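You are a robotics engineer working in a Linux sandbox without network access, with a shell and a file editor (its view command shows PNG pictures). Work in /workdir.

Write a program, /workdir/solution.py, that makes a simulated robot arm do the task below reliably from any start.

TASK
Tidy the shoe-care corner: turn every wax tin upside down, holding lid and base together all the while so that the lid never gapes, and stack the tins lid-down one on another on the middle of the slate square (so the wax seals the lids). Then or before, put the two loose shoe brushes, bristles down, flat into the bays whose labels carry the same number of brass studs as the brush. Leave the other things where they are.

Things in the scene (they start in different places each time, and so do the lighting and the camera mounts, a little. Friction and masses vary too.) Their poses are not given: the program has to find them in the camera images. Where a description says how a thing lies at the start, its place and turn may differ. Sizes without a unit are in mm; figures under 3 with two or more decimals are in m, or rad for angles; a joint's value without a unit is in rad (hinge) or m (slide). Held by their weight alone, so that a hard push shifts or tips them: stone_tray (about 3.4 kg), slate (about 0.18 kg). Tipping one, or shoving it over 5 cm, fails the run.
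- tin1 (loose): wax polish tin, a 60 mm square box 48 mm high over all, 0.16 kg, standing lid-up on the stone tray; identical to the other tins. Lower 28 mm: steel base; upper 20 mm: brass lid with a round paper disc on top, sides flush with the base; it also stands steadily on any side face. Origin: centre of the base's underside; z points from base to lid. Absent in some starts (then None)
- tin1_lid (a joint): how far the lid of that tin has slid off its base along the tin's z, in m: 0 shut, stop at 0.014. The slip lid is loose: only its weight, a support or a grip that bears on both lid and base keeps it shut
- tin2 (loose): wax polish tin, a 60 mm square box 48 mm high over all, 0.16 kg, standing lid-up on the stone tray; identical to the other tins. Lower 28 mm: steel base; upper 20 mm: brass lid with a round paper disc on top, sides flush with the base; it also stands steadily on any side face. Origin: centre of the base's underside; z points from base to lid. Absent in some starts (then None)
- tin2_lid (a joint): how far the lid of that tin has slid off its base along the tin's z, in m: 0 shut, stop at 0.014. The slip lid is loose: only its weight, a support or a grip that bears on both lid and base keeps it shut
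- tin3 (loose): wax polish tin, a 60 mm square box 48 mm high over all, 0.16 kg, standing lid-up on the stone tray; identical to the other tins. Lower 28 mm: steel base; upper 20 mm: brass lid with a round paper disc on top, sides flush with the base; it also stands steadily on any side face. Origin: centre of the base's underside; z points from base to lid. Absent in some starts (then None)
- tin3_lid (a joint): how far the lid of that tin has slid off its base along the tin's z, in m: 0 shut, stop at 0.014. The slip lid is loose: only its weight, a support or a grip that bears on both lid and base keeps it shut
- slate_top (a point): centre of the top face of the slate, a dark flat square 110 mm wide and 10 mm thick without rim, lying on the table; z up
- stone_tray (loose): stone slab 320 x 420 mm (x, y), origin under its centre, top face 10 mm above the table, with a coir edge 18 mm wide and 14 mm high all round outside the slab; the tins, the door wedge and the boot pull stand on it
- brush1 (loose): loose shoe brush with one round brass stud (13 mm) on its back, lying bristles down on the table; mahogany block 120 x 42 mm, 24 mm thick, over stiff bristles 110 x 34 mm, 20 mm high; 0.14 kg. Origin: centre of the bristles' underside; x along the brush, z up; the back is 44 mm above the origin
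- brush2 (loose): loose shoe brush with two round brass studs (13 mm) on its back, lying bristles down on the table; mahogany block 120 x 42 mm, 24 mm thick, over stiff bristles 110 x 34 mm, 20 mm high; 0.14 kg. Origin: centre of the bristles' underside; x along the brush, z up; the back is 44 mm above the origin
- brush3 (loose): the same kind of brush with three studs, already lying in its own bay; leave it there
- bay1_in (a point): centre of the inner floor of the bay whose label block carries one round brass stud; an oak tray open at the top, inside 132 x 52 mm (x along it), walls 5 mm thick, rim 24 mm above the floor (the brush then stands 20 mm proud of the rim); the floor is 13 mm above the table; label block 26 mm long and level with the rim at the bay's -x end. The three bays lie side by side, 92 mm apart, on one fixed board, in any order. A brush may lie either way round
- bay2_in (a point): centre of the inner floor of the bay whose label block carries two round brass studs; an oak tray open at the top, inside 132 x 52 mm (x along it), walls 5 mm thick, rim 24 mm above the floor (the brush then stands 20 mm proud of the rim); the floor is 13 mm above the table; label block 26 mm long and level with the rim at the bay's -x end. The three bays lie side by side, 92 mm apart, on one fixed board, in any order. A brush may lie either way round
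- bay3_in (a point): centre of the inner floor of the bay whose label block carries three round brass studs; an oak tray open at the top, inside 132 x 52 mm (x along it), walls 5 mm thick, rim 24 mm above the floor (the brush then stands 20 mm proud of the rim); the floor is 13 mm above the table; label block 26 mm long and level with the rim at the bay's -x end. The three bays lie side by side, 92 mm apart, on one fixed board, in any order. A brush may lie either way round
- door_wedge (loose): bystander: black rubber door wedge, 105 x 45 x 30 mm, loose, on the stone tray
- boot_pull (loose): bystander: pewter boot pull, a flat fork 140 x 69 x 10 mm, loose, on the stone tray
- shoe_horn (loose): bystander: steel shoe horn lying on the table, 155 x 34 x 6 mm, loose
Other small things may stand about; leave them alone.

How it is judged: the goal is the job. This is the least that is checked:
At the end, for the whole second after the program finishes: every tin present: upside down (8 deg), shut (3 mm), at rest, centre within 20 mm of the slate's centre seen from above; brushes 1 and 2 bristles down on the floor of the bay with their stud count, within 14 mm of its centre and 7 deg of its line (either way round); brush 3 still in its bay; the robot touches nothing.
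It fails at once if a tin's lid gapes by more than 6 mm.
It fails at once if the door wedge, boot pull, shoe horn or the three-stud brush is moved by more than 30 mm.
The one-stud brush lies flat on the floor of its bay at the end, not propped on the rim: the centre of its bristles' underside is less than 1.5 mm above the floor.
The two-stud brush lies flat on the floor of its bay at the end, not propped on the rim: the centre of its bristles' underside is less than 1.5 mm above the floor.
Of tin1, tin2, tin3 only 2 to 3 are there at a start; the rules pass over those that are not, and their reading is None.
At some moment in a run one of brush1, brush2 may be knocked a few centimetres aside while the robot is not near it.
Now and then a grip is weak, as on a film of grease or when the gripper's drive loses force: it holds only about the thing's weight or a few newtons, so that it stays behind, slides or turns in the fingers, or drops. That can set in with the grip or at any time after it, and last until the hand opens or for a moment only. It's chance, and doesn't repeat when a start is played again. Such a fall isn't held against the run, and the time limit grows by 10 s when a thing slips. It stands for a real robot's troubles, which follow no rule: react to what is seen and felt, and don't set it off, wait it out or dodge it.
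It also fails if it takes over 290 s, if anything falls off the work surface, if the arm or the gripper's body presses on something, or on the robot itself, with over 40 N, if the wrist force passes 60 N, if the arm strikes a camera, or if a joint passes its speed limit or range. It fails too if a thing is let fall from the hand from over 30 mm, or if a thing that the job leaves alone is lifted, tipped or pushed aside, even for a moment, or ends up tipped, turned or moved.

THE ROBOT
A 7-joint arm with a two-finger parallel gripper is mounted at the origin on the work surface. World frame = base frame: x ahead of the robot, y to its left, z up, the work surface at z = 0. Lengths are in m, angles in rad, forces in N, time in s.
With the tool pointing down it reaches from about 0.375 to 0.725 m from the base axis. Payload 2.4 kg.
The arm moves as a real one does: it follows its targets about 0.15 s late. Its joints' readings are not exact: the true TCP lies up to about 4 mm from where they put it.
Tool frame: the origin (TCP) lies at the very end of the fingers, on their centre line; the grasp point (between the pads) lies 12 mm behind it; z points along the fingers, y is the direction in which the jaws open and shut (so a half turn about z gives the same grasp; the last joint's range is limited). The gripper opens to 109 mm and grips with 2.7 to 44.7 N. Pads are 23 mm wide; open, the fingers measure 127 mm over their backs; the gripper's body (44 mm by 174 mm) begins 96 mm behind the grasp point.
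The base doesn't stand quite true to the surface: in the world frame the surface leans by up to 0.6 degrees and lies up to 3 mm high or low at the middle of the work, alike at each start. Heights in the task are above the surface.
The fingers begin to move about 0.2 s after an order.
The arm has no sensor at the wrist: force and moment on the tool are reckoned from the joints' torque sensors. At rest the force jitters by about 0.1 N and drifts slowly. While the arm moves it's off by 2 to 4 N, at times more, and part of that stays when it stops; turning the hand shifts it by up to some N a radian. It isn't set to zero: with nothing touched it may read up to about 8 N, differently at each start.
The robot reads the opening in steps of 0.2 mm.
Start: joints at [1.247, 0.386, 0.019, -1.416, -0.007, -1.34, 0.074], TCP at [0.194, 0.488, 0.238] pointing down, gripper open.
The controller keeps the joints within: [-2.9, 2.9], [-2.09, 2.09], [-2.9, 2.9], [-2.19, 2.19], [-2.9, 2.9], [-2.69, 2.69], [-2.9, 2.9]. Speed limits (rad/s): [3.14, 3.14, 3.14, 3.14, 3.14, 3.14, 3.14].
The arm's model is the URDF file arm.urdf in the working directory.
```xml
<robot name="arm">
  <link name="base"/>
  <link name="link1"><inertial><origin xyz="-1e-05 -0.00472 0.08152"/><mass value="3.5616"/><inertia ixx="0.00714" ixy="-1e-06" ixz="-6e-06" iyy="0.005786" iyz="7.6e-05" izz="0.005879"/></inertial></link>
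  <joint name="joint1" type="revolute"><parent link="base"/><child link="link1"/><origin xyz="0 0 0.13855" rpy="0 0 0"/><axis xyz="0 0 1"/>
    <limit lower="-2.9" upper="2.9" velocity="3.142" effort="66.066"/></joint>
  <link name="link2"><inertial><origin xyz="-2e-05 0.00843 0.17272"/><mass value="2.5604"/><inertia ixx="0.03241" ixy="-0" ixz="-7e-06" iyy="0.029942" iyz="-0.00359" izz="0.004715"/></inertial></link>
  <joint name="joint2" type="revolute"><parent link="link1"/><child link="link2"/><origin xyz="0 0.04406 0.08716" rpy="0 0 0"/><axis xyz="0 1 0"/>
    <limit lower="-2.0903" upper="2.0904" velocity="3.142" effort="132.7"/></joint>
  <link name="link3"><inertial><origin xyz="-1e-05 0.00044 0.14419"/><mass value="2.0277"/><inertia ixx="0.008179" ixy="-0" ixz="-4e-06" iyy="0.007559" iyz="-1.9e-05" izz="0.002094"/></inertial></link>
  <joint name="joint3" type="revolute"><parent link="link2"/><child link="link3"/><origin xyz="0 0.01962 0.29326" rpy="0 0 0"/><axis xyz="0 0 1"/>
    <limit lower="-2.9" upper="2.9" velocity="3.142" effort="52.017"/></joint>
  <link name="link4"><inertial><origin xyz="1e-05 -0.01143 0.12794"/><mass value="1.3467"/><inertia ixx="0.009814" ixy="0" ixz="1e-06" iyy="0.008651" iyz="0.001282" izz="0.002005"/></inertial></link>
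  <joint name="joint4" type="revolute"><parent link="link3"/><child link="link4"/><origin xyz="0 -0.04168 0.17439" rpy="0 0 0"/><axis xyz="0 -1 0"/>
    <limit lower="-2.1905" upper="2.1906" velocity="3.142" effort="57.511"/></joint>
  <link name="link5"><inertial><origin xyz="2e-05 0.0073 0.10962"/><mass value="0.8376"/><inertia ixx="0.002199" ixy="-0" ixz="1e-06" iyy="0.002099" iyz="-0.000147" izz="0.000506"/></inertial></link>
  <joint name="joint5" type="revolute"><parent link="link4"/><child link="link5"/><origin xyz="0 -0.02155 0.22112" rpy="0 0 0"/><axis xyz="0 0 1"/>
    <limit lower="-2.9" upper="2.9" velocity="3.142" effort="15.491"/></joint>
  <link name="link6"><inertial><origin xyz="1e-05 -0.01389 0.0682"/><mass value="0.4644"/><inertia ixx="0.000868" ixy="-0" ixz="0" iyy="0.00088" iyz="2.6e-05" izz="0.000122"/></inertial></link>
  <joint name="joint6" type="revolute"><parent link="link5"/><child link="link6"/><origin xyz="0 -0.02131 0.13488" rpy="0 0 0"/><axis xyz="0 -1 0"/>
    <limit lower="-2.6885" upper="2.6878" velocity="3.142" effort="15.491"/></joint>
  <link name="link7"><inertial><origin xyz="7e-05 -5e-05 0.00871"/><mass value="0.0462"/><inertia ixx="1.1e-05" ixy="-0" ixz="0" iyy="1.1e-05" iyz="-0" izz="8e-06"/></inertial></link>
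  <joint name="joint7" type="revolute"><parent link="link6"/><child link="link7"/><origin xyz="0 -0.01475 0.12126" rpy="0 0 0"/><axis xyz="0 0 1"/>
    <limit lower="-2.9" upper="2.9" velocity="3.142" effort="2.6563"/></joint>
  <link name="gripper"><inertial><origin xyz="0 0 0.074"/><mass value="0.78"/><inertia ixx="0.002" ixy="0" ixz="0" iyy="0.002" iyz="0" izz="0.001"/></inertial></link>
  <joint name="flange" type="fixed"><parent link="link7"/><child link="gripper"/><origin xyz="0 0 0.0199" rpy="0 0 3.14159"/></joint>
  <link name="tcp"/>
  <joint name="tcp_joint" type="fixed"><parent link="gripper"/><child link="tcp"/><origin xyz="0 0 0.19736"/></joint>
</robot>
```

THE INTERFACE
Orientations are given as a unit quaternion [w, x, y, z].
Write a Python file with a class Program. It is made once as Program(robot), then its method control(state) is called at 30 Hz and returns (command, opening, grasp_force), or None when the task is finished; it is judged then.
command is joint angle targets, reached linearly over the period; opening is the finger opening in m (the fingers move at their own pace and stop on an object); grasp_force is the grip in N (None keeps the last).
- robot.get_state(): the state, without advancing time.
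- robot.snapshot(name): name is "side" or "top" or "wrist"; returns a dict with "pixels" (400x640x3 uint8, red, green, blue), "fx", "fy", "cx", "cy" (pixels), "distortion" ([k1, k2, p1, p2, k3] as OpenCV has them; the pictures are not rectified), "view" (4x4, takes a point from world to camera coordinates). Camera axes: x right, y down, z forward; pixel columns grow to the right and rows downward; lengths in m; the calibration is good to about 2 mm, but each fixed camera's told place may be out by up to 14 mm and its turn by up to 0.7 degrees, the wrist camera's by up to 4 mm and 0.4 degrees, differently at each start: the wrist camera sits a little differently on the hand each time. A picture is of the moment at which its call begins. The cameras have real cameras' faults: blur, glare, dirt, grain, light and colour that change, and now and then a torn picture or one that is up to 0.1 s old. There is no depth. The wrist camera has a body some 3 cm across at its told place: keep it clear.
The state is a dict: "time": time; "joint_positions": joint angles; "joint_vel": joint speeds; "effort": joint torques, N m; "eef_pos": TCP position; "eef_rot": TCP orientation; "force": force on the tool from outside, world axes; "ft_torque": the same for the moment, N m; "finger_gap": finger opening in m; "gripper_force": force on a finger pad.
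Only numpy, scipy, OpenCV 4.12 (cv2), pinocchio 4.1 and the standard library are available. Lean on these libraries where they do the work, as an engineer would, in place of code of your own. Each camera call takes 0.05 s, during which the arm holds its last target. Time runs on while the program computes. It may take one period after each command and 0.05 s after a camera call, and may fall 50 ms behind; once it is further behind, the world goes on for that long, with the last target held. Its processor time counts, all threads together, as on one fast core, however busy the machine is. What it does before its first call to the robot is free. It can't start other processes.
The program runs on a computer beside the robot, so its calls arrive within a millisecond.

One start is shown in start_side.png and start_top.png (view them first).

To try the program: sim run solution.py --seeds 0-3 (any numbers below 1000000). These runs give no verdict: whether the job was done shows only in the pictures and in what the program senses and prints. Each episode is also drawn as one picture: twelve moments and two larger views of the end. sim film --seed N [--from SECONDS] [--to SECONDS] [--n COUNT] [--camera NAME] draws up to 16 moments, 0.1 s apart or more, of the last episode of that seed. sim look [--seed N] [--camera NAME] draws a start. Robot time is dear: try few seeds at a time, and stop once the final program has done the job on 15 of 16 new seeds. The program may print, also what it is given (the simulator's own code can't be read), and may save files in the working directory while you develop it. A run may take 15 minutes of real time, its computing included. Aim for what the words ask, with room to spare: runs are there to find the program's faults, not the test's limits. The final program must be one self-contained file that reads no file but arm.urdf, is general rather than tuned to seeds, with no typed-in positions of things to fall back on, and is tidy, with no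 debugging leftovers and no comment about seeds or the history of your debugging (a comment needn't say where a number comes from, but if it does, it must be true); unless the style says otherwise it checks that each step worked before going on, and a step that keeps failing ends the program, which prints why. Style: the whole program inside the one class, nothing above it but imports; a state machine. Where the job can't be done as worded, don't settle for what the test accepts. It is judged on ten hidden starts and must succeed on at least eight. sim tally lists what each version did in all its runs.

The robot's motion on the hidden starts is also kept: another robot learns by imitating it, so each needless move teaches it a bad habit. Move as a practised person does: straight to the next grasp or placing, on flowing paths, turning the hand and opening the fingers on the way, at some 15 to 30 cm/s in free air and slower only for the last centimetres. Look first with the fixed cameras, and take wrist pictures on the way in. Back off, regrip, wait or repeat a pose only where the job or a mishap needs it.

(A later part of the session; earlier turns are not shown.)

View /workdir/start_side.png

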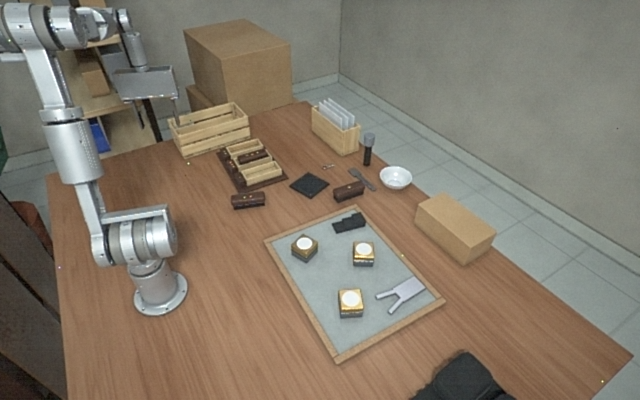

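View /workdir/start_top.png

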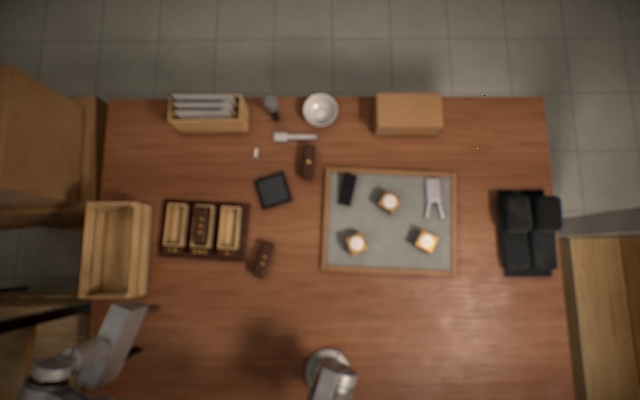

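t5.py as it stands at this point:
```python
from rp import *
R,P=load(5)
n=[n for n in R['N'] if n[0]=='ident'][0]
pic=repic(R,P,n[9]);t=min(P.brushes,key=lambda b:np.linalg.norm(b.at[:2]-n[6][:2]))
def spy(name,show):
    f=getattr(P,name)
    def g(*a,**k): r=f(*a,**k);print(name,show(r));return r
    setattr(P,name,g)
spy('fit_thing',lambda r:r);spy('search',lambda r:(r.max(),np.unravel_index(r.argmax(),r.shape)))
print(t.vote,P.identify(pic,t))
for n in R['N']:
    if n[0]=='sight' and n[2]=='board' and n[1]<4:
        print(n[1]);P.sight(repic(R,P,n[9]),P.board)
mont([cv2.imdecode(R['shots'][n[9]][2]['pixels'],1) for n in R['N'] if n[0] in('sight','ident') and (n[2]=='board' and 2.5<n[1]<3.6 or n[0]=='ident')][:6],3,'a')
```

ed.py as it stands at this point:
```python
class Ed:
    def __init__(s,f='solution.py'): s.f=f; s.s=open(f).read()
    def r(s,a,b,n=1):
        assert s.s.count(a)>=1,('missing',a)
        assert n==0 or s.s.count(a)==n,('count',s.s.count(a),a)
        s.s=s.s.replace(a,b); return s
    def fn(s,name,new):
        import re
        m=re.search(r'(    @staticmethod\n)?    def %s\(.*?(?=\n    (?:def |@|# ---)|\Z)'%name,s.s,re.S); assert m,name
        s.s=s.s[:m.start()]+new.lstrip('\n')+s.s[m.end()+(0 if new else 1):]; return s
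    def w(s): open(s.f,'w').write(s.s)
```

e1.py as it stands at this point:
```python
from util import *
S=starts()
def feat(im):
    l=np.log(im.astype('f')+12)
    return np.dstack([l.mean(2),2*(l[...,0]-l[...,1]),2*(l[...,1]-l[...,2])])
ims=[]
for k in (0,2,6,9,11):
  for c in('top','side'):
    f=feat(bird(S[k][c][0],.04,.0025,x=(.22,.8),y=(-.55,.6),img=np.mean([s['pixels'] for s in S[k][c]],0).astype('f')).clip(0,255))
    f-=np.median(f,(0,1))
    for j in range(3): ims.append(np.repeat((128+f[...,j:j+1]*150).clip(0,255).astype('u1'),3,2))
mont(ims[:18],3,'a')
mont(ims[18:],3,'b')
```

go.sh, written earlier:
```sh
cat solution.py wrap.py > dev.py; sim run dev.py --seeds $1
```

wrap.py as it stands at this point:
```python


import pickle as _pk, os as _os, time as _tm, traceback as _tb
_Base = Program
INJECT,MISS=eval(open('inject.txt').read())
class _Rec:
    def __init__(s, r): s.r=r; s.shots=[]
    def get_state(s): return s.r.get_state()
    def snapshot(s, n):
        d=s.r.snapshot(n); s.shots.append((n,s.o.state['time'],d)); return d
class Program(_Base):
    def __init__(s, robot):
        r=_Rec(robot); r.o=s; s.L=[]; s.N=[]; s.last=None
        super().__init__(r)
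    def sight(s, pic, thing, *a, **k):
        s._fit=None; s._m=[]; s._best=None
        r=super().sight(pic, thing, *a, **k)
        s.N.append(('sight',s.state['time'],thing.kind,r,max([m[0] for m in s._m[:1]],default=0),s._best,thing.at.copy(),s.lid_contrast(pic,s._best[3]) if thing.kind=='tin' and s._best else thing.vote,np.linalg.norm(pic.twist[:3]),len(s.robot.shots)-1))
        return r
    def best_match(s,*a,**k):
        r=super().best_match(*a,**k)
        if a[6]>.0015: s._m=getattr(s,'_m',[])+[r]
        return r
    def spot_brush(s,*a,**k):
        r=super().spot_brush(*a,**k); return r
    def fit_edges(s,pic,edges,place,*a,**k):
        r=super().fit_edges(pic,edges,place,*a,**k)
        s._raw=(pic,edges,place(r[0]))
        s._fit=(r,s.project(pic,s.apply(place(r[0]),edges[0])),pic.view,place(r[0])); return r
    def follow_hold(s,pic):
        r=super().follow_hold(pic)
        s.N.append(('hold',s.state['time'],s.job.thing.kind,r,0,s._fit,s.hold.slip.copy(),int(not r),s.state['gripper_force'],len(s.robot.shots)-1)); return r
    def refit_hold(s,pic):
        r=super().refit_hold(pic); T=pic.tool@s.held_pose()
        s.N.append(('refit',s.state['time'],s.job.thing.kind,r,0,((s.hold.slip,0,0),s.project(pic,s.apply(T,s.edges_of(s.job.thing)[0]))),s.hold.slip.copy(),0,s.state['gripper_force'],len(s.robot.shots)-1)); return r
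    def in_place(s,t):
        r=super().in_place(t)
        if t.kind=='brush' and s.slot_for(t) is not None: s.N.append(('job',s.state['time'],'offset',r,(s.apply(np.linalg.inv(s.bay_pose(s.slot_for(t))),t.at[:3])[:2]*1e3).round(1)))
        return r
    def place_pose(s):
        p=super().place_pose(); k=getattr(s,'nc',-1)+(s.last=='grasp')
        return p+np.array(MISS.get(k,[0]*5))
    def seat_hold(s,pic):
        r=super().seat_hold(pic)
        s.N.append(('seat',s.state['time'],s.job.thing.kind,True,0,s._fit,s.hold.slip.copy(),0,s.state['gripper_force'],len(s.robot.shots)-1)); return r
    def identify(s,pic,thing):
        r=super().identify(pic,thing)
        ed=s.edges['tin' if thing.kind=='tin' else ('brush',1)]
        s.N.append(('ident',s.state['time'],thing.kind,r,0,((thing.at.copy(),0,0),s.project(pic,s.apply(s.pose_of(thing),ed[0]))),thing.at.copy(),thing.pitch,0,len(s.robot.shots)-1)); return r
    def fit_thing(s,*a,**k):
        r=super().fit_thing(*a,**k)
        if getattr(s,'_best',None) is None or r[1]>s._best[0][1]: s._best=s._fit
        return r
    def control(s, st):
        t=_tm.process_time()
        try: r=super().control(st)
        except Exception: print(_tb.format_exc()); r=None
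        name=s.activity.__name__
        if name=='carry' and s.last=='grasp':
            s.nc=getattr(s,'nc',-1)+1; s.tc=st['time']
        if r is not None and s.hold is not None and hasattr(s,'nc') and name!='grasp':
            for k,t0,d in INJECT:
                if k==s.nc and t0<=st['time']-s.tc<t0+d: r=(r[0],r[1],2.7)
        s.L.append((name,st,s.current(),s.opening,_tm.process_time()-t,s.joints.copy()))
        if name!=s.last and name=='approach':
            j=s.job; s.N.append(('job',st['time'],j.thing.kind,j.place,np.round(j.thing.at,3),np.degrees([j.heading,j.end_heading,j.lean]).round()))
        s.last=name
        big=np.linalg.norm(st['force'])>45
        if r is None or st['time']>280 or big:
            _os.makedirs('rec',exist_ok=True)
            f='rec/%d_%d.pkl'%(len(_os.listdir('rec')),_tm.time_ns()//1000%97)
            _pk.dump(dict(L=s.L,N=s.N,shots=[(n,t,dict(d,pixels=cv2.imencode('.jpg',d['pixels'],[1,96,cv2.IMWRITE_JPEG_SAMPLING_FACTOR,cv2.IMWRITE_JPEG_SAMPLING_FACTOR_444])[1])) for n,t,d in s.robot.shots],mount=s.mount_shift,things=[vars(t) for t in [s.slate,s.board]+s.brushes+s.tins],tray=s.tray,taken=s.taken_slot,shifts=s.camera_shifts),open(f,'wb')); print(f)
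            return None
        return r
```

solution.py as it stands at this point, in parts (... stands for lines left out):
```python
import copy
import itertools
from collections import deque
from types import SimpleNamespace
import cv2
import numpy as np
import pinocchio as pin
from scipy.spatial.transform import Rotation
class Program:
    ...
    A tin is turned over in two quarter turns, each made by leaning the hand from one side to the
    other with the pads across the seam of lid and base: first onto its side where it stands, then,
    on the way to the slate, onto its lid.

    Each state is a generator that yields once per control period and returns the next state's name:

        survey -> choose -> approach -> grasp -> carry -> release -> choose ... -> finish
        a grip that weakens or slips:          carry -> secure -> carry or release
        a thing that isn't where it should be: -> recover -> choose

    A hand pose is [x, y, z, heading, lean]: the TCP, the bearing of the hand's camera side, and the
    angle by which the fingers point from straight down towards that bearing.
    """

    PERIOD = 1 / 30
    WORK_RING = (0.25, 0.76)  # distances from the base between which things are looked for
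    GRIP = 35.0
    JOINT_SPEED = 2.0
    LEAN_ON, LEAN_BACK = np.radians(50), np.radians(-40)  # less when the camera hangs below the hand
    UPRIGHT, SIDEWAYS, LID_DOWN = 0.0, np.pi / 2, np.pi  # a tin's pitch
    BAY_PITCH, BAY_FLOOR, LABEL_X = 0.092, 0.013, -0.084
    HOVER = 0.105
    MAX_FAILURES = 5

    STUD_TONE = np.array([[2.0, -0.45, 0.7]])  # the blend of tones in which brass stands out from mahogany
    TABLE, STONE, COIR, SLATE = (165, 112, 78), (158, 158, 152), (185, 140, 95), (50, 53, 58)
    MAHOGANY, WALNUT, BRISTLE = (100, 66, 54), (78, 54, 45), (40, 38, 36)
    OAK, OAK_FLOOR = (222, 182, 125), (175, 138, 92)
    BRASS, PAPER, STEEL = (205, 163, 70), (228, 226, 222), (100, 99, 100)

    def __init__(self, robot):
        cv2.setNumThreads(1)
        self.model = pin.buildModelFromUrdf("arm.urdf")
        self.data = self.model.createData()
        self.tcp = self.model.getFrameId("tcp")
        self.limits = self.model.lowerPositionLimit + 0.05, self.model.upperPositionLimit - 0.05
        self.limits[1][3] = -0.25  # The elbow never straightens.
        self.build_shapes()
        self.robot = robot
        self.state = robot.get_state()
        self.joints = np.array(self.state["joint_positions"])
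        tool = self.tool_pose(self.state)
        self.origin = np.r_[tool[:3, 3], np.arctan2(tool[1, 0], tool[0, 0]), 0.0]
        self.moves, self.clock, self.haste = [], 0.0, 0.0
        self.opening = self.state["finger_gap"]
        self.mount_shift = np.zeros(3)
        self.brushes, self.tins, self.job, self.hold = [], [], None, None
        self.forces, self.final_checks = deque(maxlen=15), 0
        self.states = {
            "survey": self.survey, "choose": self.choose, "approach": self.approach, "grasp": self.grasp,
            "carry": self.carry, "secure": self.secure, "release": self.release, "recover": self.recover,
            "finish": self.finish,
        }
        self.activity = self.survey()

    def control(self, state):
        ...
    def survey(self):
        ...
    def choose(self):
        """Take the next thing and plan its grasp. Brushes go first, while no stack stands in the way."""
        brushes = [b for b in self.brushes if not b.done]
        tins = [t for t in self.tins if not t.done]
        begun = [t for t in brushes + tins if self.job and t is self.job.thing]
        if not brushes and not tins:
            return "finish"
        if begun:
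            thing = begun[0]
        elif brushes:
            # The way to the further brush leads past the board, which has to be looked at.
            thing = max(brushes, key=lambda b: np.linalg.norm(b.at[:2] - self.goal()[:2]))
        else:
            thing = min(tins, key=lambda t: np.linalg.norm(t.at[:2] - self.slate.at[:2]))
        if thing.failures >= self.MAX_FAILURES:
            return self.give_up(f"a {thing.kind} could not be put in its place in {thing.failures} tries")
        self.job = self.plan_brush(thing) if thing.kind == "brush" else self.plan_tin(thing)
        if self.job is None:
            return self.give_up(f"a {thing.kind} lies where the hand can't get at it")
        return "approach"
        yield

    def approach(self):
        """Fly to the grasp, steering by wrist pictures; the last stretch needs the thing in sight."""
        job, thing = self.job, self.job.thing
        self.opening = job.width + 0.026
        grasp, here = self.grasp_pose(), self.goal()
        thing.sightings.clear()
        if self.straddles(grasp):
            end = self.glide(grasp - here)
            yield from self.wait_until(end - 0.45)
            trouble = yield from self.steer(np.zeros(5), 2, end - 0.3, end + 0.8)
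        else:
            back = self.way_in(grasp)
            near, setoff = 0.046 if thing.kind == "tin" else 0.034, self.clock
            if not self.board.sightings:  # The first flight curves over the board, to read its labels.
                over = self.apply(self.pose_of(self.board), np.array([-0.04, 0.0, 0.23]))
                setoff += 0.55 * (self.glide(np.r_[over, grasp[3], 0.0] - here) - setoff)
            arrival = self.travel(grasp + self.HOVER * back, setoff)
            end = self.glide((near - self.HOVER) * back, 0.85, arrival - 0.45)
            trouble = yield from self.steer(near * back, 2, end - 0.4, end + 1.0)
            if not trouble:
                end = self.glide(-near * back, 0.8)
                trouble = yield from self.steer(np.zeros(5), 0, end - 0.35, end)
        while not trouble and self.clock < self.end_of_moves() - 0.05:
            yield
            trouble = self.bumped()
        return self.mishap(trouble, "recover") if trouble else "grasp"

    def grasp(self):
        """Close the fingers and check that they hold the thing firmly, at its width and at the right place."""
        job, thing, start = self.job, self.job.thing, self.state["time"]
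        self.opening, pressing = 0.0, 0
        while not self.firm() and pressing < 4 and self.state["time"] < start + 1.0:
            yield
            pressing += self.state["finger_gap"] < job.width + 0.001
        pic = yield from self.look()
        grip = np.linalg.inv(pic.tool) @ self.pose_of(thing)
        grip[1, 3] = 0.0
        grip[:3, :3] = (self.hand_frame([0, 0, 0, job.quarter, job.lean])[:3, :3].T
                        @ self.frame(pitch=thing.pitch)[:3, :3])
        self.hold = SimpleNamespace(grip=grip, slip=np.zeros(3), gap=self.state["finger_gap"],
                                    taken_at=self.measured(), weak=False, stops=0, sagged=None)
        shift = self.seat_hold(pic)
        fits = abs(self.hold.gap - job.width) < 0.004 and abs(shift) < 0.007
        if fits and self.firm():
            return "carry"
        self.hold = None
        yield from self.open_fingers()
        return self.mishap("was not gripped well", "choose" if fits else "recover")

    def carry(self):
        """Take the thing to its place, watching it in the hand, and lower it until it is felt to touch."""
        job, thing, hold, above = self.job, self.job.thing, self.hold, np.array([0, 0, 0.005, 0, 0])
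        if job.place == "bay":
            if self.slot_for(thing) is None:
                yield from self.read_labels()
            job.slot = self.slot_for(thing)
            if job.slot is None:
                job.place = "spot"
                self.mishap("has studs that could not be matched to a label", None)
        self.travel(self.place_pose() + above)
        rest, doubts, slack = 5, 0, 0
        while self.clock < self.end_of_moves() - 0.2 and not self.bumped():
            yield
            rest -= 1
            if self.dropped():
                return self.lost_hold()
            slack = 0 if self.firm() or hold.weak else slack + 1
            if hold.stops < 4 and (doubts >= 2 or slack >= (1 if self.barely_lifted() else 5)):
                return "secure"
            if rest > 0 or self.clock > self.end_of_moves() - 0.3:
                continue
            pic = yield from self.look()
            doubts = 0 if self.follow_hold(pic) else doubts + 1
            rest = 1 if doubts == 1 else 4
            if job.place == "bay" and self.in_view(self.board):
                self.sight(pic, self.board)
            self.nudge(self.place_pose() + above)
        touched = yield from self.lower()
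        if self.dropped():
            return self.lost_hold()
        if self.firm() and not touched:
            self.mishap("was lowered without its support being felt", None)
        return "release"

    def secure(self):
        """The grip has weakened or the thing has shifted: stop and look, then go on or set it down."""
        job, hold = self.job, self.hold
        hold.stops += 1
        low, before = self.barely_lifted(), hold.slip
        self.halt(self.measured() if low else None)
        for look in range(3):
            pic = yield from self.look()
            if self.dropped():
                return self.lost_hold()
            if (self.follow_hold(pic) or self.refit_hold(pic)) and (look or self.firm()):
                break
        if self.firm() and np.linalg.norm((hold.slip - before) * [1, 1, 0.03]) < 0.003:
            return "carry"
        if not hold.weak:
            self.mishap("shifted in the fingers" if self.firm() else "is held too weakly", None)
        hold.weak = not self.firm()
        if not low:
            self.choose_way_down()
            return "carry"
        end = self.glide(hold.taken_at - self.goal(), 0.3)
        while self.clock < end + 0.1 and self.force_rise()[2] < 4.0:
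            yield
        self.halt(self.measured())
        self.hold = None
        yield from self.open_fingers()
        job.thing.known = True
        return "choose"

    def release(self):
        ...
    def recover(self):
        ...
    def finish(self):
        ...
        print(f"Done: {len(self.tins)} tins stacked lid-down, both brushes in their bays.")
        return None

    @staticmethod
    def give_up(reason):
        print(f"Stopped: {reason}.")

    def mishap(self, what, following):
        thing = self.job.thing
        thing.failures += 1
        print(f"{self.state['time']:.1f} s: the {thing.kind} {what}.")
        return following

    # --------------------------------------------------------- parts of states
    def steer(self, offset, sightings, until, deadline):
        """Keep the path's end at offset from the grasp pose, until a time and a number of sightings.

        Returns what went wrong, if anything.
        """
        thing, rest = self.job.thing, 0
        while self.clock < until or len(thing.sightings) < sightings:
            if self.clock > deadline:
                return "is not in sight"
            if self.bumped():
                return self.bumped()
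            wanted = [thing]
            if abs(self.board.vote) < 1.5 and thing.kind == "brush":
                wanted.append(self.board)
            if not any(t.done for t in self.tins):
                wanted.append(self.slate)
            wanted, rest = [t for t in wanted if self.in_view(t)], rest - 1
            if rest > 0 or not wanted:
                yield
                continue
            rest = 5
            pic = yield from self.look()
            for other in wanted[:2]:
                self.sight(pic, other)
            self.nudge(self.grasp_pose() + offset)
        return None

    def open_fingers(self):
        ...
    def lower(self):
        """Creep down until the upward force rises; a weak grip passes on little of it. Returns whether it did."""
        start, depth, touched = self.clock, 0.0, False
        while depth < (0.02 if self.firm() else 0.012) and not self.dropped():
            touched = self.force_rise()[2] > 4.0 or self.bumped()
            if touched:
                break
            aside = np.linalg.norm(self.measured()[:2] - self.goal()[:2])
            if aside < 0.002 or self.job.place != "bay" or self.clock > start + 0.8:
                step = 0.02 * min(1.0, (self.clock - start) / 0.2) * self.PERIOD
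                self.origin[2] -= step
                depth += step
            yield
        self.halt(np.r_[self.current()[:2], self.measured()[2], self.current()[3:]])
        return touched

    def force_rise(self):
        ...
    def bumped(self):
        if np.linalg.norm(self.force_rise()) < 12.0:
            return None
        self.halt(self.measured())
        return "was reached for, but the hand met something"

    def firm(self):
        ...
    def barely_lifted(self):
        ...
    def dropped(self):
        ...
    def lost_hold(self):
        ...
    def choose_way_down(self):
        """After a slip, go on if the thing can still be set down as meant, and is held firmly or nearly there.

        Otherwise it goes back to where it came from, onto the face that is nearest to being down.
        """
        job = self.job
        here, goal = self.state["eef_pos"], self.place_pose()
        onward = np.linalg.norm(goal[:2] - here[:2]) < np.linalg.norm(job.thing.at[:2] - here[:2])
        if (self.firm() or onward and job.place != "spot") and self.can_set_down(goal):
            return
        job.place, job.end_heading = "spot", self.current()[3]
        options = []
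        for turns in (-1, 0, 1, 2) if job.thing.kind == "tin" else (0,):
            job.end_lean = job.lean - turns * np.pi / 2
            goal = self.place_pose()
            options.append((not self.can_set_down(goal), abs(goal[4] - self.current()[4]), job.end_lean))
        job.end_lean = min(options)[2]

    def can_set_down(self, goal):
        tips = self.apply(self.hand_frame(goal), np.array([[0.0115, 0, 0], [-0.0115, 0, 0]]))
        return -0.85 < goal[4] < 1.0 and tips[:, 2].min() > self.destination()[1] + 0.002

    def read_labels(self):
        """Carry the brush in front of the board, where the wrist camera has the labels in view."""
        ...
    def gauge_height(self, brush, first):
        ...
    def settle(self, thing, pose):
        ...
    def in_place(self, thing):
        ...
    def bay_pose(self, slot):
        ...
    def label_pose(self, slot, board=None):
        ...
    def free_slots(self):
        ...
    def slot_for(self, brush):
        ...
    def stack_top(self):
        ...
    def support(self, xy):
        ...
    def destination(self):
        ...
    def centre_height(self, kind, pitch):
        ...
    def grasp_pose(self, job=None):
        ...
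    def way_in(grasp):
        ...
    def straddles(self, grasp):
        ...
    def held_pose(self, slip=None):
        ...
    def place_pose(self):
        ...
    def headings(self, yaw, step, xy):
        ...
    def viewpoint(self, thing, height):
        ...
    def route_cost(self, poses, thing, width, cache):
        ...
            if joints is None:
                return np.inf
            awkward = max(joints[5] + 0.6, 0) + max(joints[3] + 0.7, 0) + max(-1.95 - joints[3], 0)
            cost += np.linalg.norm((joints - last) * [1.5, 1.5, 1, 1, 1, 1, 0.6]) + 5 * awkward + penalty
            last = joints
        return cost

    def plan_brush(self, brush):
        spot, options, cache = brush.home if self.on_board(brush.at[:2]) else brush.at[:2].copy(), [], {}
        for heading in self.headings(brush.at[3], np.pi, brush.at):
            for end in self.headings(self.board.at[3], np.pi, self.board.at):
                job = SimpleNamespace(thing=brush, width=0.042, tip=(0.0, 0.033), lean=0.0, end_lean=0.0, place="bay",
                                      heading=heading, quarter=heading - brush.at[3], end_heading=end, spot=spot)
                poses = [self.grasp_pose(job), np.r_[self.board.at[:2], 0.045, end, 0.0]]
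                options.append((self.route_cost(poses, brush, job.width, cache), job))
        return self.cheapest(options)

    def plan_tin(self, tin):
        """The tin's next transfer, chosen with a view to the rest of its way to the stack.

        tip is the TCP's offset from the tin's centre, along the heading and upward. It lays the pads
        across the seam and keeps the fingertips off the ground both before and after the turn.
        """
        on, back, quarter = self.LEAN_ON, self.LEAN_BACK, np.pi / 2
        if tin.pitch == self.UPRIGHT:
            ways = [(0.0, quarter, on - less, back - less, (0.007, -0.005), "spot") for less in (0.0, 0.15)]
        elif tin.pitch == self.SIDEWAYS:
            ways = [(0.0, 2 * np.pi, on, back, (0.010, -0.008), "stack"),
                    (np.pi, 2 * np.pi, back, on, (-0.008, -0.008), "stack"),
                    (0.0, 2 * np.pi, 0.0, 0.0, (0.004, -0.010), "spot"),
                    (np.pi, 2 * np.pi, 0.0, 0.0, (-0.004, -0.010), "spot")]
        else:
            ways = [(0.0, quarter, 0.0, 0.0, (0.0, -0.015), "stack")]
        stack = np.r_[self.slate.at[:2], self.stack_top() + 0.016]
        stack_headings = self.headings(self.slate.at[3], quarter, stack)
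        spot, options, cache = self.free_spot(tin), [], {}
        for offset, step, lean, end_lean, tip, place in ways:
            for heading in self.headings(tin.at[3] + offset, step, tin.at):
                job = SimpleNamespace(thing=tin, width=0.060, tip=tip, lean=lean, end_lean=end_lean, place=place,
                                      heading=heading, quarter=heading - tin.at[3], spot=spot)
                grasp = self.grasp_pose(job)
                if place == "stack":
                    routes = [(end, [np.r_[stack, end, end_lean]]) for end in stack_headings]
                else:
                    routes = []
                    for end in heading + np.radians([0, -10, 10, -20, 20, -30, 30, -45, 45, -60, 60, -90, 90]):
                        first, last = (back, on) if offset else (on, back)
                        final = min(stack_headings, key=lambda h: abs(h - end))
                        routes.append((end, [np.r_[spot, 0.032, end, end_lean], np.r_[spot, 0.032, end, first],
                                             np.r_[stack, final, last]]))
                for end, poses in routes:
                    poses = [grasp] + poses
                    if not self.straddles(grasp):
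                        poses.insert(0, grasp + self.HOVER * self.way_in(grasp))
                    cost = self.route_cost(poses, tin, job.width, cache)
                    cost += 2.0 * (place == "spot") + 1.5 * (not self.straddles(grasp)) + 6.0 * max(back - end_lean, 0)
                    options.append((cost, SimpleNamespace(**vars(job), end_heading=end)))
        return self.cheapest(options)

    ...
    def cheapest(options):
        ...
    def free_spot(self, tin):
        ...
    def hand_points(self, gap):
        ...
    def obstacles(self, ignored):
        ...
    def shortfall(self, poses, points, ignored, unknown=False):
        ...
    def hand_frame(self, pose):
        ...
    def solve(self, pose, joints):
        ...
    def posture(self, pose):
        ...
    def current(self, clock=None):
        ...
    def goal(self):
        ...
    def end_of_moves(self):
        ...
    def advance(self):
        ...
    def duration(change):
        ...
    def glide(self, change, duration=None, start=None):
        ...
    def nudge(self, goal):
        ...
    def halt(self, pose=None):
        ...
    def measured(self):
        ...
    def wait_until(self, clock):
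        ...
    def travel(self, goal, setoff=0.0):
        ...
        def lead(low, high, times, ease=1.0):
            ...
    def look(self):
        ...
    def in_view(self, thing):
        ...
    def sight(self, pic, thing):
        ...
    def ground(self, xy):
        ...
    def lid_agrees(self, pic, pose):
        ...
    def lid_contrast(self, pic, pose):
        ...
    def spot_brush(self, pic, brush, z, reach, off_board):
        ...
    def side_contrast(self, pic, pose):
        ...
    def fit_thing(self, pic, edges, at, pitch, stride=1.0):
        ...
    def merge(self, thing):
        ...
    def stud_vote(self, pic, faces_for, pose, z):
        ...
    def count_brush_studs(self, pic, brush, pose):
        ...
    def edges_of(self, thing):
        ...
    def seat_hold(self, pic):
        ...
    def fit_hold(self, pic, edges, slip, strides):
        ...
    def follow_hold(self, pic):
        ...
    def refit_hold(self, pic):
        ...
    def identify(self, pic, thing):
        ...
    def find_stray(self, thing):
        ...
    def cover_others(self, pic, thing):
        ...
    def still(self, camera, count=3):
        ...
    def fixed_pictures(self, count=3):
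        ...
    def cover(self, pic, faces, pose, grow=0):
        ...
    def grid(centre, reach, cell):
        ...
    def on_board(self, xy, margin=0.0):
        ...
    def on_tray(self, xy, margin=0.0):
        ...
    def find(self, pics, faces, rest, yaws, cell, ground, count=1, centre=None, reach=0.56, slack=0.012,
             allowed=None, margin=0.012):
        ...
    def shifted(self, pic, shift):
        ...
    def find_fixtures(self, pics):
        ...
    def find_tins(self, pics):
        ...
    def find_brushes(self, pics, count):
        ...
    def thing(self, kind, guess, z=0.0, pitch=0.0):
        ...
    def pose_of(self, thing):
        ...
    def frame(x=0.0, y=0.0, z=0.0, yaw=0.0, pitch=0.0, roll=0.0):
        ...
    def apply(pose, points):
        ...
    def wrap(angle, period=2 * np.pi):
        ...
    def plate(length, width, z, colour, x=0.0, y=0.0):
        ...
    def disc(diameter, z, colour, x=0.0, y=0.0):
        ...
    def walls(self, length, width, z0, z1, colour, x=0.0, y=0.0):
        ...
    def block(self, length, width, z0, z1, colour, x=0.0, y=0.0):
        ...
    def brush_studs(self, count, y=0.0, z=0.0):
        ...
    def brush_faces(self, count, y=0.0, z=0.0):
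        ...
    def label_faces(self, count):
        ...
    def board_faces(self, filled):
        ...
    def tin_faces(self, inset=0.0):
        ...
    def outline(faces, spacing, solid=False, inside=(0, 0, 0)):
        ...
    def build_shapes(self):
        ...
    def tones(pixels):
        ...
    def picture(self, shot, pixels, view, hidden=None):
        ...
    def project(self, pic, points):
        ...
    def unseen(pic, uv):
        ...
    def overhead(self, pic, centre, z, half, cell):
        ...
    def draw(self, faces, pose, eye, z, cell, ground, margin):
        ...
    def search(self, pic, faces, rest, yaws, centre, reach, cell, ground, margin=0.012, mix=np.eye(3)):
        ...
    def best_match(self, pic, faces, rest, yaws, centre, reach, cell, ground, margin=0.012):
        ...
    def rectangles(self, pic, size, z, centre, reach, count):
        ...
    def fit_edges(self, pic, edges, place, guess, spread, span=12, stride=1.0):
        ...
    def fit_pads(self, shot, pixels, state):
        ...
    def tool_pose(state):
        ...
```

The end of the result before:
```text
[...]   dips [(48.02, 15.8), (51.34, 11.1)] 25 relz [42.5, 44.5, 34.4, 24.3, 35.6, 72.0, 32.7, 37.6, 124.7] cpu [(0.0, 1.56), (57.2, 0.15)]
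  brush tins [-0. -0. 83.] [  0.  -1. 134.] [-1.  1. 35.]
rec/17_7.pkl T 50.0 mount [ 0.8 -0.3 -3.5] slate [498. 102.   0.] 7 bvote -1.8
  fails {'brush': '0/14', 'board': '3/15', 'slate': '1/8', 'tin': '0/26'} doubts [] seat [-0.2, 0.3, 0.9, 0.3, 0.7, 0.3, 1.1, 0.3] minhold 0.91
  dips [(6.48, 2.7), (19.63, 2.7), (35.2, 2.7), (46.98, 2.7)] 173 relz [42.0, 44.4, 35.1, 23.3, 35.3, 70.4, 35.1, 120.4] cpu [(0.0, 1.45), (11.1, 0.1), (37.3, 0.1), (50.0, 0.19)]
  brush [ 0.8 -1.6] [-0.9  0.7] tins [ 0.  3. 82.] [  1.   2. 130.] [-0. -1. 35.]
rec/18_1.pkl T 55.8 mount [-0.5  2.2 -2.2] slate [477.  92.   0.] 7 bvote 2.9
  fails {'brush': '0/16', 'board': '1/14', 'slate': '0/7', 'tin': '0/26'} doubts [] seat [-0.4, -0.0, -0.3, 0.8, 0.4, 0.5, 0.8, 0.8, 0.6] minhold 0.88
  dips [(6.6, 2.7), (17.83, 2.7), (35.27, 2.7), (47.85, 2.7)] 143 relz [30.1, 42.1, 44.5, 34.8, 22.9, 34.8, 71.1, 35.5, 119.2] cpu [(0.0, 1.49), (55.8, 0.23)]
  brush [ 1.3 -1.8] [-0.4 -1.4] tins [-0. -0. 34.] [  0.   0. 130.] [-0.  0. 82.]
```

```bash
cd /workdir && cat rp.py util.py; cat > t5.py <<'E'
from rp import *
import glob,pickle
E
grep -n "home" solution.py
```

```text
from t3 import *
from types import SimpleNamespace as NS
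def load(k):
    R=pickle.load(open(glob.glob('rec/%s_*.pkl'%k)[0],'rb'))
    P=Program(Fake(starts()[0]));P.mount_shift=R['mount'];T=[NS(**t) for t in R['things']]
    P.slate,P.board=T[:2];P.brushes=T[2:4];P.tins=T[4:];P.tray=R['tray'];P.taken_slot=R['taken'];P.camera_shifts=R['shifts']
    return R,P
def repic(R,P,i):
    n,t,d=R['shots'][i];st=min(R['L'],key=lambda l:abs(l[1]['time']-t))[1]
    P.state=st;P.robot=NS(snapshot=lambda n:dict(d,pixels=cv2.imdecode(d['pixels'],1)))
    g=P.look();next(g)
    try: next(g)
    except StopIteration as e: return e.value
if __name__=='__main__':
  R,P=load(4)
  for n in R['N']:
    if n[0] in('sight','hold','seat') and n[2]=='tin' and n[5]:
        pic=repic(R,P,n[9]);T=n[5][3];p=[0,0,0];dist=np.linalg.norm(pic.eye-T[:3,3])
        for s in(3.5,1.7): p,sh,c=P.fit_edges(pic,P.edges['tin'],lambda p:T@P.frame(*p),p,[.001*s]*3,8,s)
        print(n[0],'%.2f'%n[1],'%.2f'%n[5][0][1],'%.2f'%sh,c,(p*1e3).round(1))
    if n[0]=='ident':
        pic=repic(R,P,n[9]);t=P.tins[1];t=[t for t in P.tins if t.known][0];t.at[:2]=[.45,.16]
        print(P.identify(pic,t),t.at,t.pitch)
import pickle,glob,cv2,numpy as np
np.set_printoptions(precision=4,suppress=True,linewidth=160)
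def starts():
    return [pickle.load(open(f,'rb')) for f in sorted(glob.glob('data/g*.pkl'),key=lambda f:int(f[6:].split('_')[0]))]
def proj(s,P):
    c=P@s['view'][:3,:3].T+s['view'][:3,3]
    x,y=c[...,0]/c[...,2],c[...,1]/c[...,2]; r=x*x+y*y;k1,k2,p1,p2,k3=s['distortion']
    g=1+r*(k1+r*(k2+r*k3))
    return np.stack([s['fx']*(x*g+2*p1*x*y+p2*(r+2*x*x))+s['cx'],s['fy']*(y*g+p1*(r+2*y*y)+2*p2*x*y)+s['cy']],-1)
def bird(s,z,res=.001,x=(.25,.8),y=(-.55,.6),img=None):
    X,Y=np.meshgrid(np.arange(x[1],x[0],-res),np.arange(y[1],y[0],-res),indexing='ij')
    uv=proj(s,np.stack([X,Y,X*0+z],-1)).astype('f')
    return cv2.remap(s['pixels'] if img is None else img,uv,None,cv2.INTER_CUBIC)
def mont(ims,cols,name):
    ims=list(ims)
    while len(ims)%cols: ims.append(ims[0]*0)
    cv2.imwrite('pics/'+name+'.png',np.vstack([np.hstack(ims[i:i+cols]) for i in range(0,len(ims),cols)])[:,:,::-1])
564:        spot, options, cache = brush.home if self.on_board(brush.at[:2]) else brush.at[:2].copy(), [], {}
624:        return min((t.home for t in self.tins if t.done or t is tin), key=lambda xy: np.linalg.norm(xy - tin.at[:2]))
1056:            if score > 0.2 and (alike < 0.8 or np.linalg.norm(at[:2] - thing.home) < 0.03):
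1172:                               known=False, home=guess[:2], vote=0.0, failures=0, done=False)
```

```bash
cd /workdir && cat > t5.py <<'E'
from rp import *
for k in list(range(6,19))+[21,22]:
    try: R,P=load(k)
    except Exception as e: print(k,e); continue
    fx=[s for s in R['shots'] if s[0]!='wrist']
    out=[]
    for sel in (lambda n:[s for s in fx if s[0]==n][0], lambda n:[s for s in fx if s[0]==n][-1]):
        pics=[]
        for n,sh in zip(('top','side'),P.camera_shifts):
            d=sel(n)[2]; pics.append(P.shifted(P.picture(d,cv2.imdecode(d['pixels'],1),d['view']),sh))
        row=[]
        for slot in P.free_slots():
            c=P.bay_pose(slot)[:2,3]
            def faces(filled):
                f=P.block(0.142, 0.062, 0.009, 0.037, P.OAK)+P.plate(0.132, 0.052, 0.037, P.WALNUT if filled else P.OAK_FLOOR)
                return f+(P.brush_faces(2,0,P.BAY_FLOOR)[4:] if filled else [])
            for pic in pics:
                row.append('%.2f/%.2f'%tuple(P.search(pic,faces(f),np.eye(4),[P.board.at[3]],c,0.018,0.003,P.WALNUT,0.006).max() for f in (1,0)))
            row.append('|')
        out.append(' '.join(row))
    print(k,'start',out[0],'end',out[1], 'home shift',[int(1e3*np.linalg.norm(b.home[:2]-[n for n in R['N'] if n[0]=='sight' and n[2]=='brush' and n[3] and np.linalg.norm(n[6][:2]-b.home[:2])<.1][0][6][:2])) for b in P.brushes if any(n[0]=='sight' and n[2]=='brush' and n[3] and np.linalg.norm(n[6][:2]-b.home[:2])<.1 for n in R['N'])])
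E
python t5.py
```

```text
6 start 0.32/0.55 0.30/0.39 | 0.31/0.63 0.10/0.39 | end 0.13/0.27 0.06/-0.00 | 0.13/0.27 0.06/0.02 | home shift [6, 12]
7 start 0.28/0.63 0.10/0.26 | 0.31/0.63 0.21/0.39 | end 0.27/0.38 0.03/-0.00 | 0.20/0.28 -0.00/-0.00 | home shift [14, 14]
8 start 0.36/0.76 0.35/0.49 | 0.30/0.75 0.06/0.32 | end 0.44/0.43 0.29/0.02 | 0.38/0.39 0.09/-0.00 | home shift [16, 11]
9 start 0.42/0.69 0.22/0.37 | 0.41/0.73 0.31/0.35 | end 0.43/0.27 -0.00/-0.00 | 0.31/0.42 0.15/0.23 | home shift [1, 13]
10 start 0.33/0.54 0.33/0.38 | 0.33/0.66 0.28/0.49 | end 0.37/0.28 0.20/0.13 | 0.35/0.45 0.09/0.22 | home shift [16, 6]
11 start 0.32/0.60 0.30/0.36 | 0.24/0.58 -0.00/0.17 | end 0.14/0.17 0.10/0.07 | 0.02/0.08 -0.00/-0.00 | home shift [9, 11]
12 start 0.39/0.61 0.30/0.33 | 0.31/0.69 0.10/0.29 | end 0.26/0.27 -0.00/-0.00 | 0.17/0.26 -0.00/-0.00 | home shift [21, 22]
13 start 0.36/0.57 0.16/0.31 | 0.38/0.66 0.23/0.27 | end 0.21/0.19 -0.00/-0.00 | 0.30/0.25 0.18/0.36 | home shift [15, 11]
14 start 0.34/0.71 0.13/0.33 | 0.40/0.67 0.32/0.41 | end 0.40/0.42 0.10/-0.00 | 0.36/0.39 -0.00/-0.00 | home shift [21, 18]
15 start 0.36/0.66 0.17/0.33 | 0.37/0.71 0.31/0.31 | end 0.43/0.33 0.44/0.29 | 0.43/0.44 0.18/0.06 | home shift [17, 5]
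16 start 0.39/0.61 0.38/0.42 | 0.26/0.63 0.07/0.41 | end 0.28/0.21 0.01/-0.00 | 0.19/0.30 -0.00/0.04 | home shift [10, 3]
17 start 0.35/0.61 0.35/0.43 | 0.36/0.71 0.16/0.40 | end 0.32/0.38 0.11/0.18 | 0.41/0.49 0.11/0.13 | home shift [8, 17]
18 start 0.37/0.71 0.17/0.31 | 0.39/0.72 0.34/0.45 | end 0.39/0.43 0.02/0.01 | 0.38/0.39 0.14/0.10 | home shift [2, 11]
21 start 0.39/0.69 0.36/0.45 | 0.37/0.73 0.03/0.21 | end 0.38/0.68 0.36/0.45 | 0.36/0.72 0.03/0.21 | home shift [9]
22 start 0.30/0.65 0.13/0.22 | 0.25/0.66 0.12/0.37 | end 0.07/0.07 -0.00/-0.00 | 0.12/0.19 -0.00/0.04 | home shift [7, 8]
```

```bash
cd /workdir && cat > e1.py <<'E'
from ed import Ed
e=Ed()
e.fn('carry','''
    def carry(self):
        """Take the thing to its place, watching it in the hand, and lower it until it is felt to touch."""
        job, hold = self.job, self.hold
        above = np.array([0, 0, 0.005 + job.unsure, 0, 0])
        if job.place == "bay":
            if self.slot_for(job.thing) is None:
                yield from self.read_labels()
            job.slot = self.slot_for(job.thing)
            if job.slot is None:
                self.mishap("has studs that could not be matched to a label")
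                self.send_brush_back()
        self.travel(self.place_pose() + above)
        rest, doubts, slack, struck = 5, 0, 0, False
        while self.clock < self.end_of_moves() - 0.2:
            yield
            rest -= 1
            if self.dropped():
                return self.lost_hold()
            struck = not self.barely_lifted() and self.bumped()
            if struck:
                break
            slack = 0 if self.firm() or hold.weak else slack + 1
            if hold.stops < 4 and (doubts >= 2 or slack >= (1 if self.barely_lifted() else 5)):
                return "secure"
            if rest > 0 or self.clock > self.end_of_moves() - 0.3:
                continue
            pic = yield from self.look()
            doubts = 0 if self.follow_hold(pic) else doubts + 1
            rest = 1 if doubts == 1 else 4
            if job.place == "bay" and self.in_view(self.board):
                self.sight(pic, self.board)
            self.nudge(self.place_pose() + above)
        touched = struck or (yield from self.lower())
        if self.dropped():
            return self.lost_hold()
        short = np.linalg.norm((self.measured() - self.place_pose())[:3]) > 0.013 + job.unsure
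        if touched and short and self.firm() and hold.stops < 2:
            return self.mishap("met something before it reached its support", "back_off")
        if self.firm() and not touched:
            self.mishap("was lowered without its support being felt")
        return "release"

    def back_off(self):
        """Lift the thing off what it has met and look at it again. A brush goes back for a fresh grip."""
        self.hold.stops += 1
        yield from self.wait_until(self.glide(np.array([0, 0, 0.02, 0, 0])))
        pic = yield from self.look()
        if not self.follow_hold(pic):
            self.refit_hold(pic)
        if self.job.place == "bay":
            self.board.sightings = [(self.board.at, 0.1)]
            self.send_brush_back()
        return "carry"
''')
e.r('''"carry": self.carry, "secure": self.secure, "release": self.release, "recover": self.recover,
            "finish": self.finish,''','''"carry": self.carry, "secure": self.secure, "back_off": self.back_off, "release": self.release,
            "recover": self.recover, "finish": self.finish,''')
e.r('''        a grip that weakens or slips:          carry -> secure -> carry or release
        a thing that isn't where it should be: -> recover -> choose
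''','''        a grip that weakens or slips:          carry -> secure -> carry or choose
        a thing that meets something too soon: carry -> back_off -> carry
        a thing that isn't where it should be: -> recover -> choose
''')
e.r('def mishap(self, what, following):\n        thing = self.job.thing','def mishap(self, what, following=None):\n        """Report a failed step and count it against the thing. Returns the state that is to follow."""\n        thing = self.job.thing')
e.r('"is held too weakly", None)','"is held too weakly")')
e.r('''        while depth < (0.02 if self.firm() else 0.012) and not self.dropped():
            touched = self.force_rise()[2] > 4.0 or self.bumped()''','''        while depth < (0.02 if self.firm() else 0.012) + 2 * self.job.unsure and not self.dropped():
            touched = self.force_rise()[2] > 4.0 or self.bumped()''')
e.r('''        if np.linalg.norm(self.force_rise()) < 12.0:
            return None
        self.halt(self.measured())
        return "was reached for, but the hand met something"
''','''        """Whether the hand has run into something; if so, it stops there."""
        struck = np.linalg.norm(self.force_rise()) > 12.0
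        if struck:
            self.halt(self.measured())
        return struck
''')
e.r('''            if self.bumped():
                return self.bumped()
''','''            if self.bumped():
                return self.BUMP
''')
e.r('            trouble = self.bumped()\n','            trouble = self.BUMP if self.bumped() else None\n')
e.r('    MAX_FAILURES = 5\n','    MAX_FAILURES = 6\n    BUMP = "was reached for, but the hand met something"\n')
e.r('''        job.place, job.end_heading = "spot", self.current()[3]
        options = []
        for turns in (-1, 0, 1, 2) if job.thing.kind == "tin" else (0,):
''','''        if job.thing.kind == "brush":
            self.send_brush_back()
            return
        job.place, job.end_heading = "spot", self.current()[3]
        options = []
        for turns in (-1, 0, 1, 2):
''')
e.r('''    def can_set_down(self''','''    def send_brush_back(self):
        """Aim the held brush at the place on the table where it last lay."""
        job, home, heading = self.job, self.job.thing.home, self.goal()[3]
        job.place, job.spot = "spot", home[:2]
        job.end_heading = min(self.headings(home[2], np.pi, home), key=lambda h: abs(h - heading))

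    def can_set_down(self''')
e.fn('plan_brush','''
    def plan_brush(self, brush):
        """A brush goes straight to its bay. One that lies askew on the board is first laid on the table."""
        askew, options, cache = self.on_board(brush.at[:2], 0.02), [], {}
        target = brush.home if askew else self.board.at[[0, 1, 3]]
        for heading in self.headings(brush.at[3], np.pi, brush.at):
            for end in self.headings(target[2], np.pi, target):
                job = SimpleNamespace(thing=brush, width=0.042, tip=(0.0, 0.033), lean=0.0, end_lean=0.0,
                                      place="spot" if askew else "bay", spot=target[:2], unsure=0.015 * askew,
                                      heading=heading, quarter=heading - brush.at[3], end_heading=end)
                poses = [self.grasp_pose(job), np.r_[target[:2], 0.045, end, 0.0]]
                options.append((self.route_cost(poses, brush, job.width, cache), job))
        return self.cheapest(options)
''')
e.r('quarter=heading - tin.at[3], spot=spot)','quarter=heading - tin.at[3], spot=spot, unsure=0.0)')
e.r('''        return min((t.home for t in self.tins if t.done or t is tin), key=lambda xy: np.linalg.norm(xy - tin.at[:2]))''','''        vacated = [t.home[:2] for t in self.tins if t.done or t is tin]
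        return min(vacated, key=lambda xy: np.linalg.norm(xy - tin.at[:2]))''')
e.r('at[:2] - thing.home)','at[:2] - thing.home[:2])')
e.r('home=guess[:2]','home=guess')
e.r('''        fits = abs(self.hold.gap - job.width) < 0.004 and abs(shift) < 0.007
        if fits and self.firm():
            return "carry"
''','''        fits = abs(self.hold.gap - job.width) < 0.004 and abs(shift) < 0.007
        if fits and self.firm():
            if job.place == "bay":
                thing.home = thing.at[[0, 1, 3]]
            return "carry"
''')
e.r('''        pic = yield from self.look()
        grip = np''','''        if job.unsure:  # A brush that lies askew rights itself between the pads.
            yield from self.wait_until(self.clock + 0.5)
        pic = yield from self.look()
        grip = np''')
e.w()
E
python e1.py && python - <<'E'
import re
s=open('wrap.py').read()
s=s.replace("""        p=super().place_pose(); k=getattr(s,'nc',-1)+(s.last=='grasp')
        return p+np.array(MISS.get(k,[0]*5))""","""        p=super().place_pose(); j=s.job
        if not hasattr(j,'key'):
            s.cnt=getattr(s,'cnt',{}); s.cnt[j.thing.kind,j.place]=c=s.cnt.get((j.thing.kind,j.place),-1)+1; j.key=(j.thing.kind,j.place,c)
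        return p+np.array(MISS.get(j.key,[0]*5))*(j.key[1]==j.place)""")
open('wrap.py','w').write(s)
E
echo "[],{('brush','bay',0):[0,.012,0,0,0],('brush','bay',2):[0,.011,.02,0,0],('tin','stack',0):[-.13,0,-.01,.3,0],('tin','spot',1):[.02,0,.018,.5,0]}" > inject.txt; sh go.sh 14
```

```text
seed 14: ran (51.7 s, 3.12 s of it while the program computed)
  peaks (forces smoothed over 0.04 s; joint_speed as a share of its limit): {'wrist_N': 38.72, 'joint_speed': 0.76}
  printed:
    8.0 s: the brush met something before it reached its support.
    20.5 s: the brush is not seen in its place.
    31.6 s: the brush is not in sight.
    37.4 s: the brush was not gripped well.
    41.4 s: the brush was reached for, but the hand met something.
    45.6 s: the brush was reached for, but the hand met something.
    Stopped: a brush can't be found again in a pose that the hand can deal with.
    rec/23_11.pkl
seed 14 drawn, picture: /workdir/pics/film_38_14.png
1 run
```

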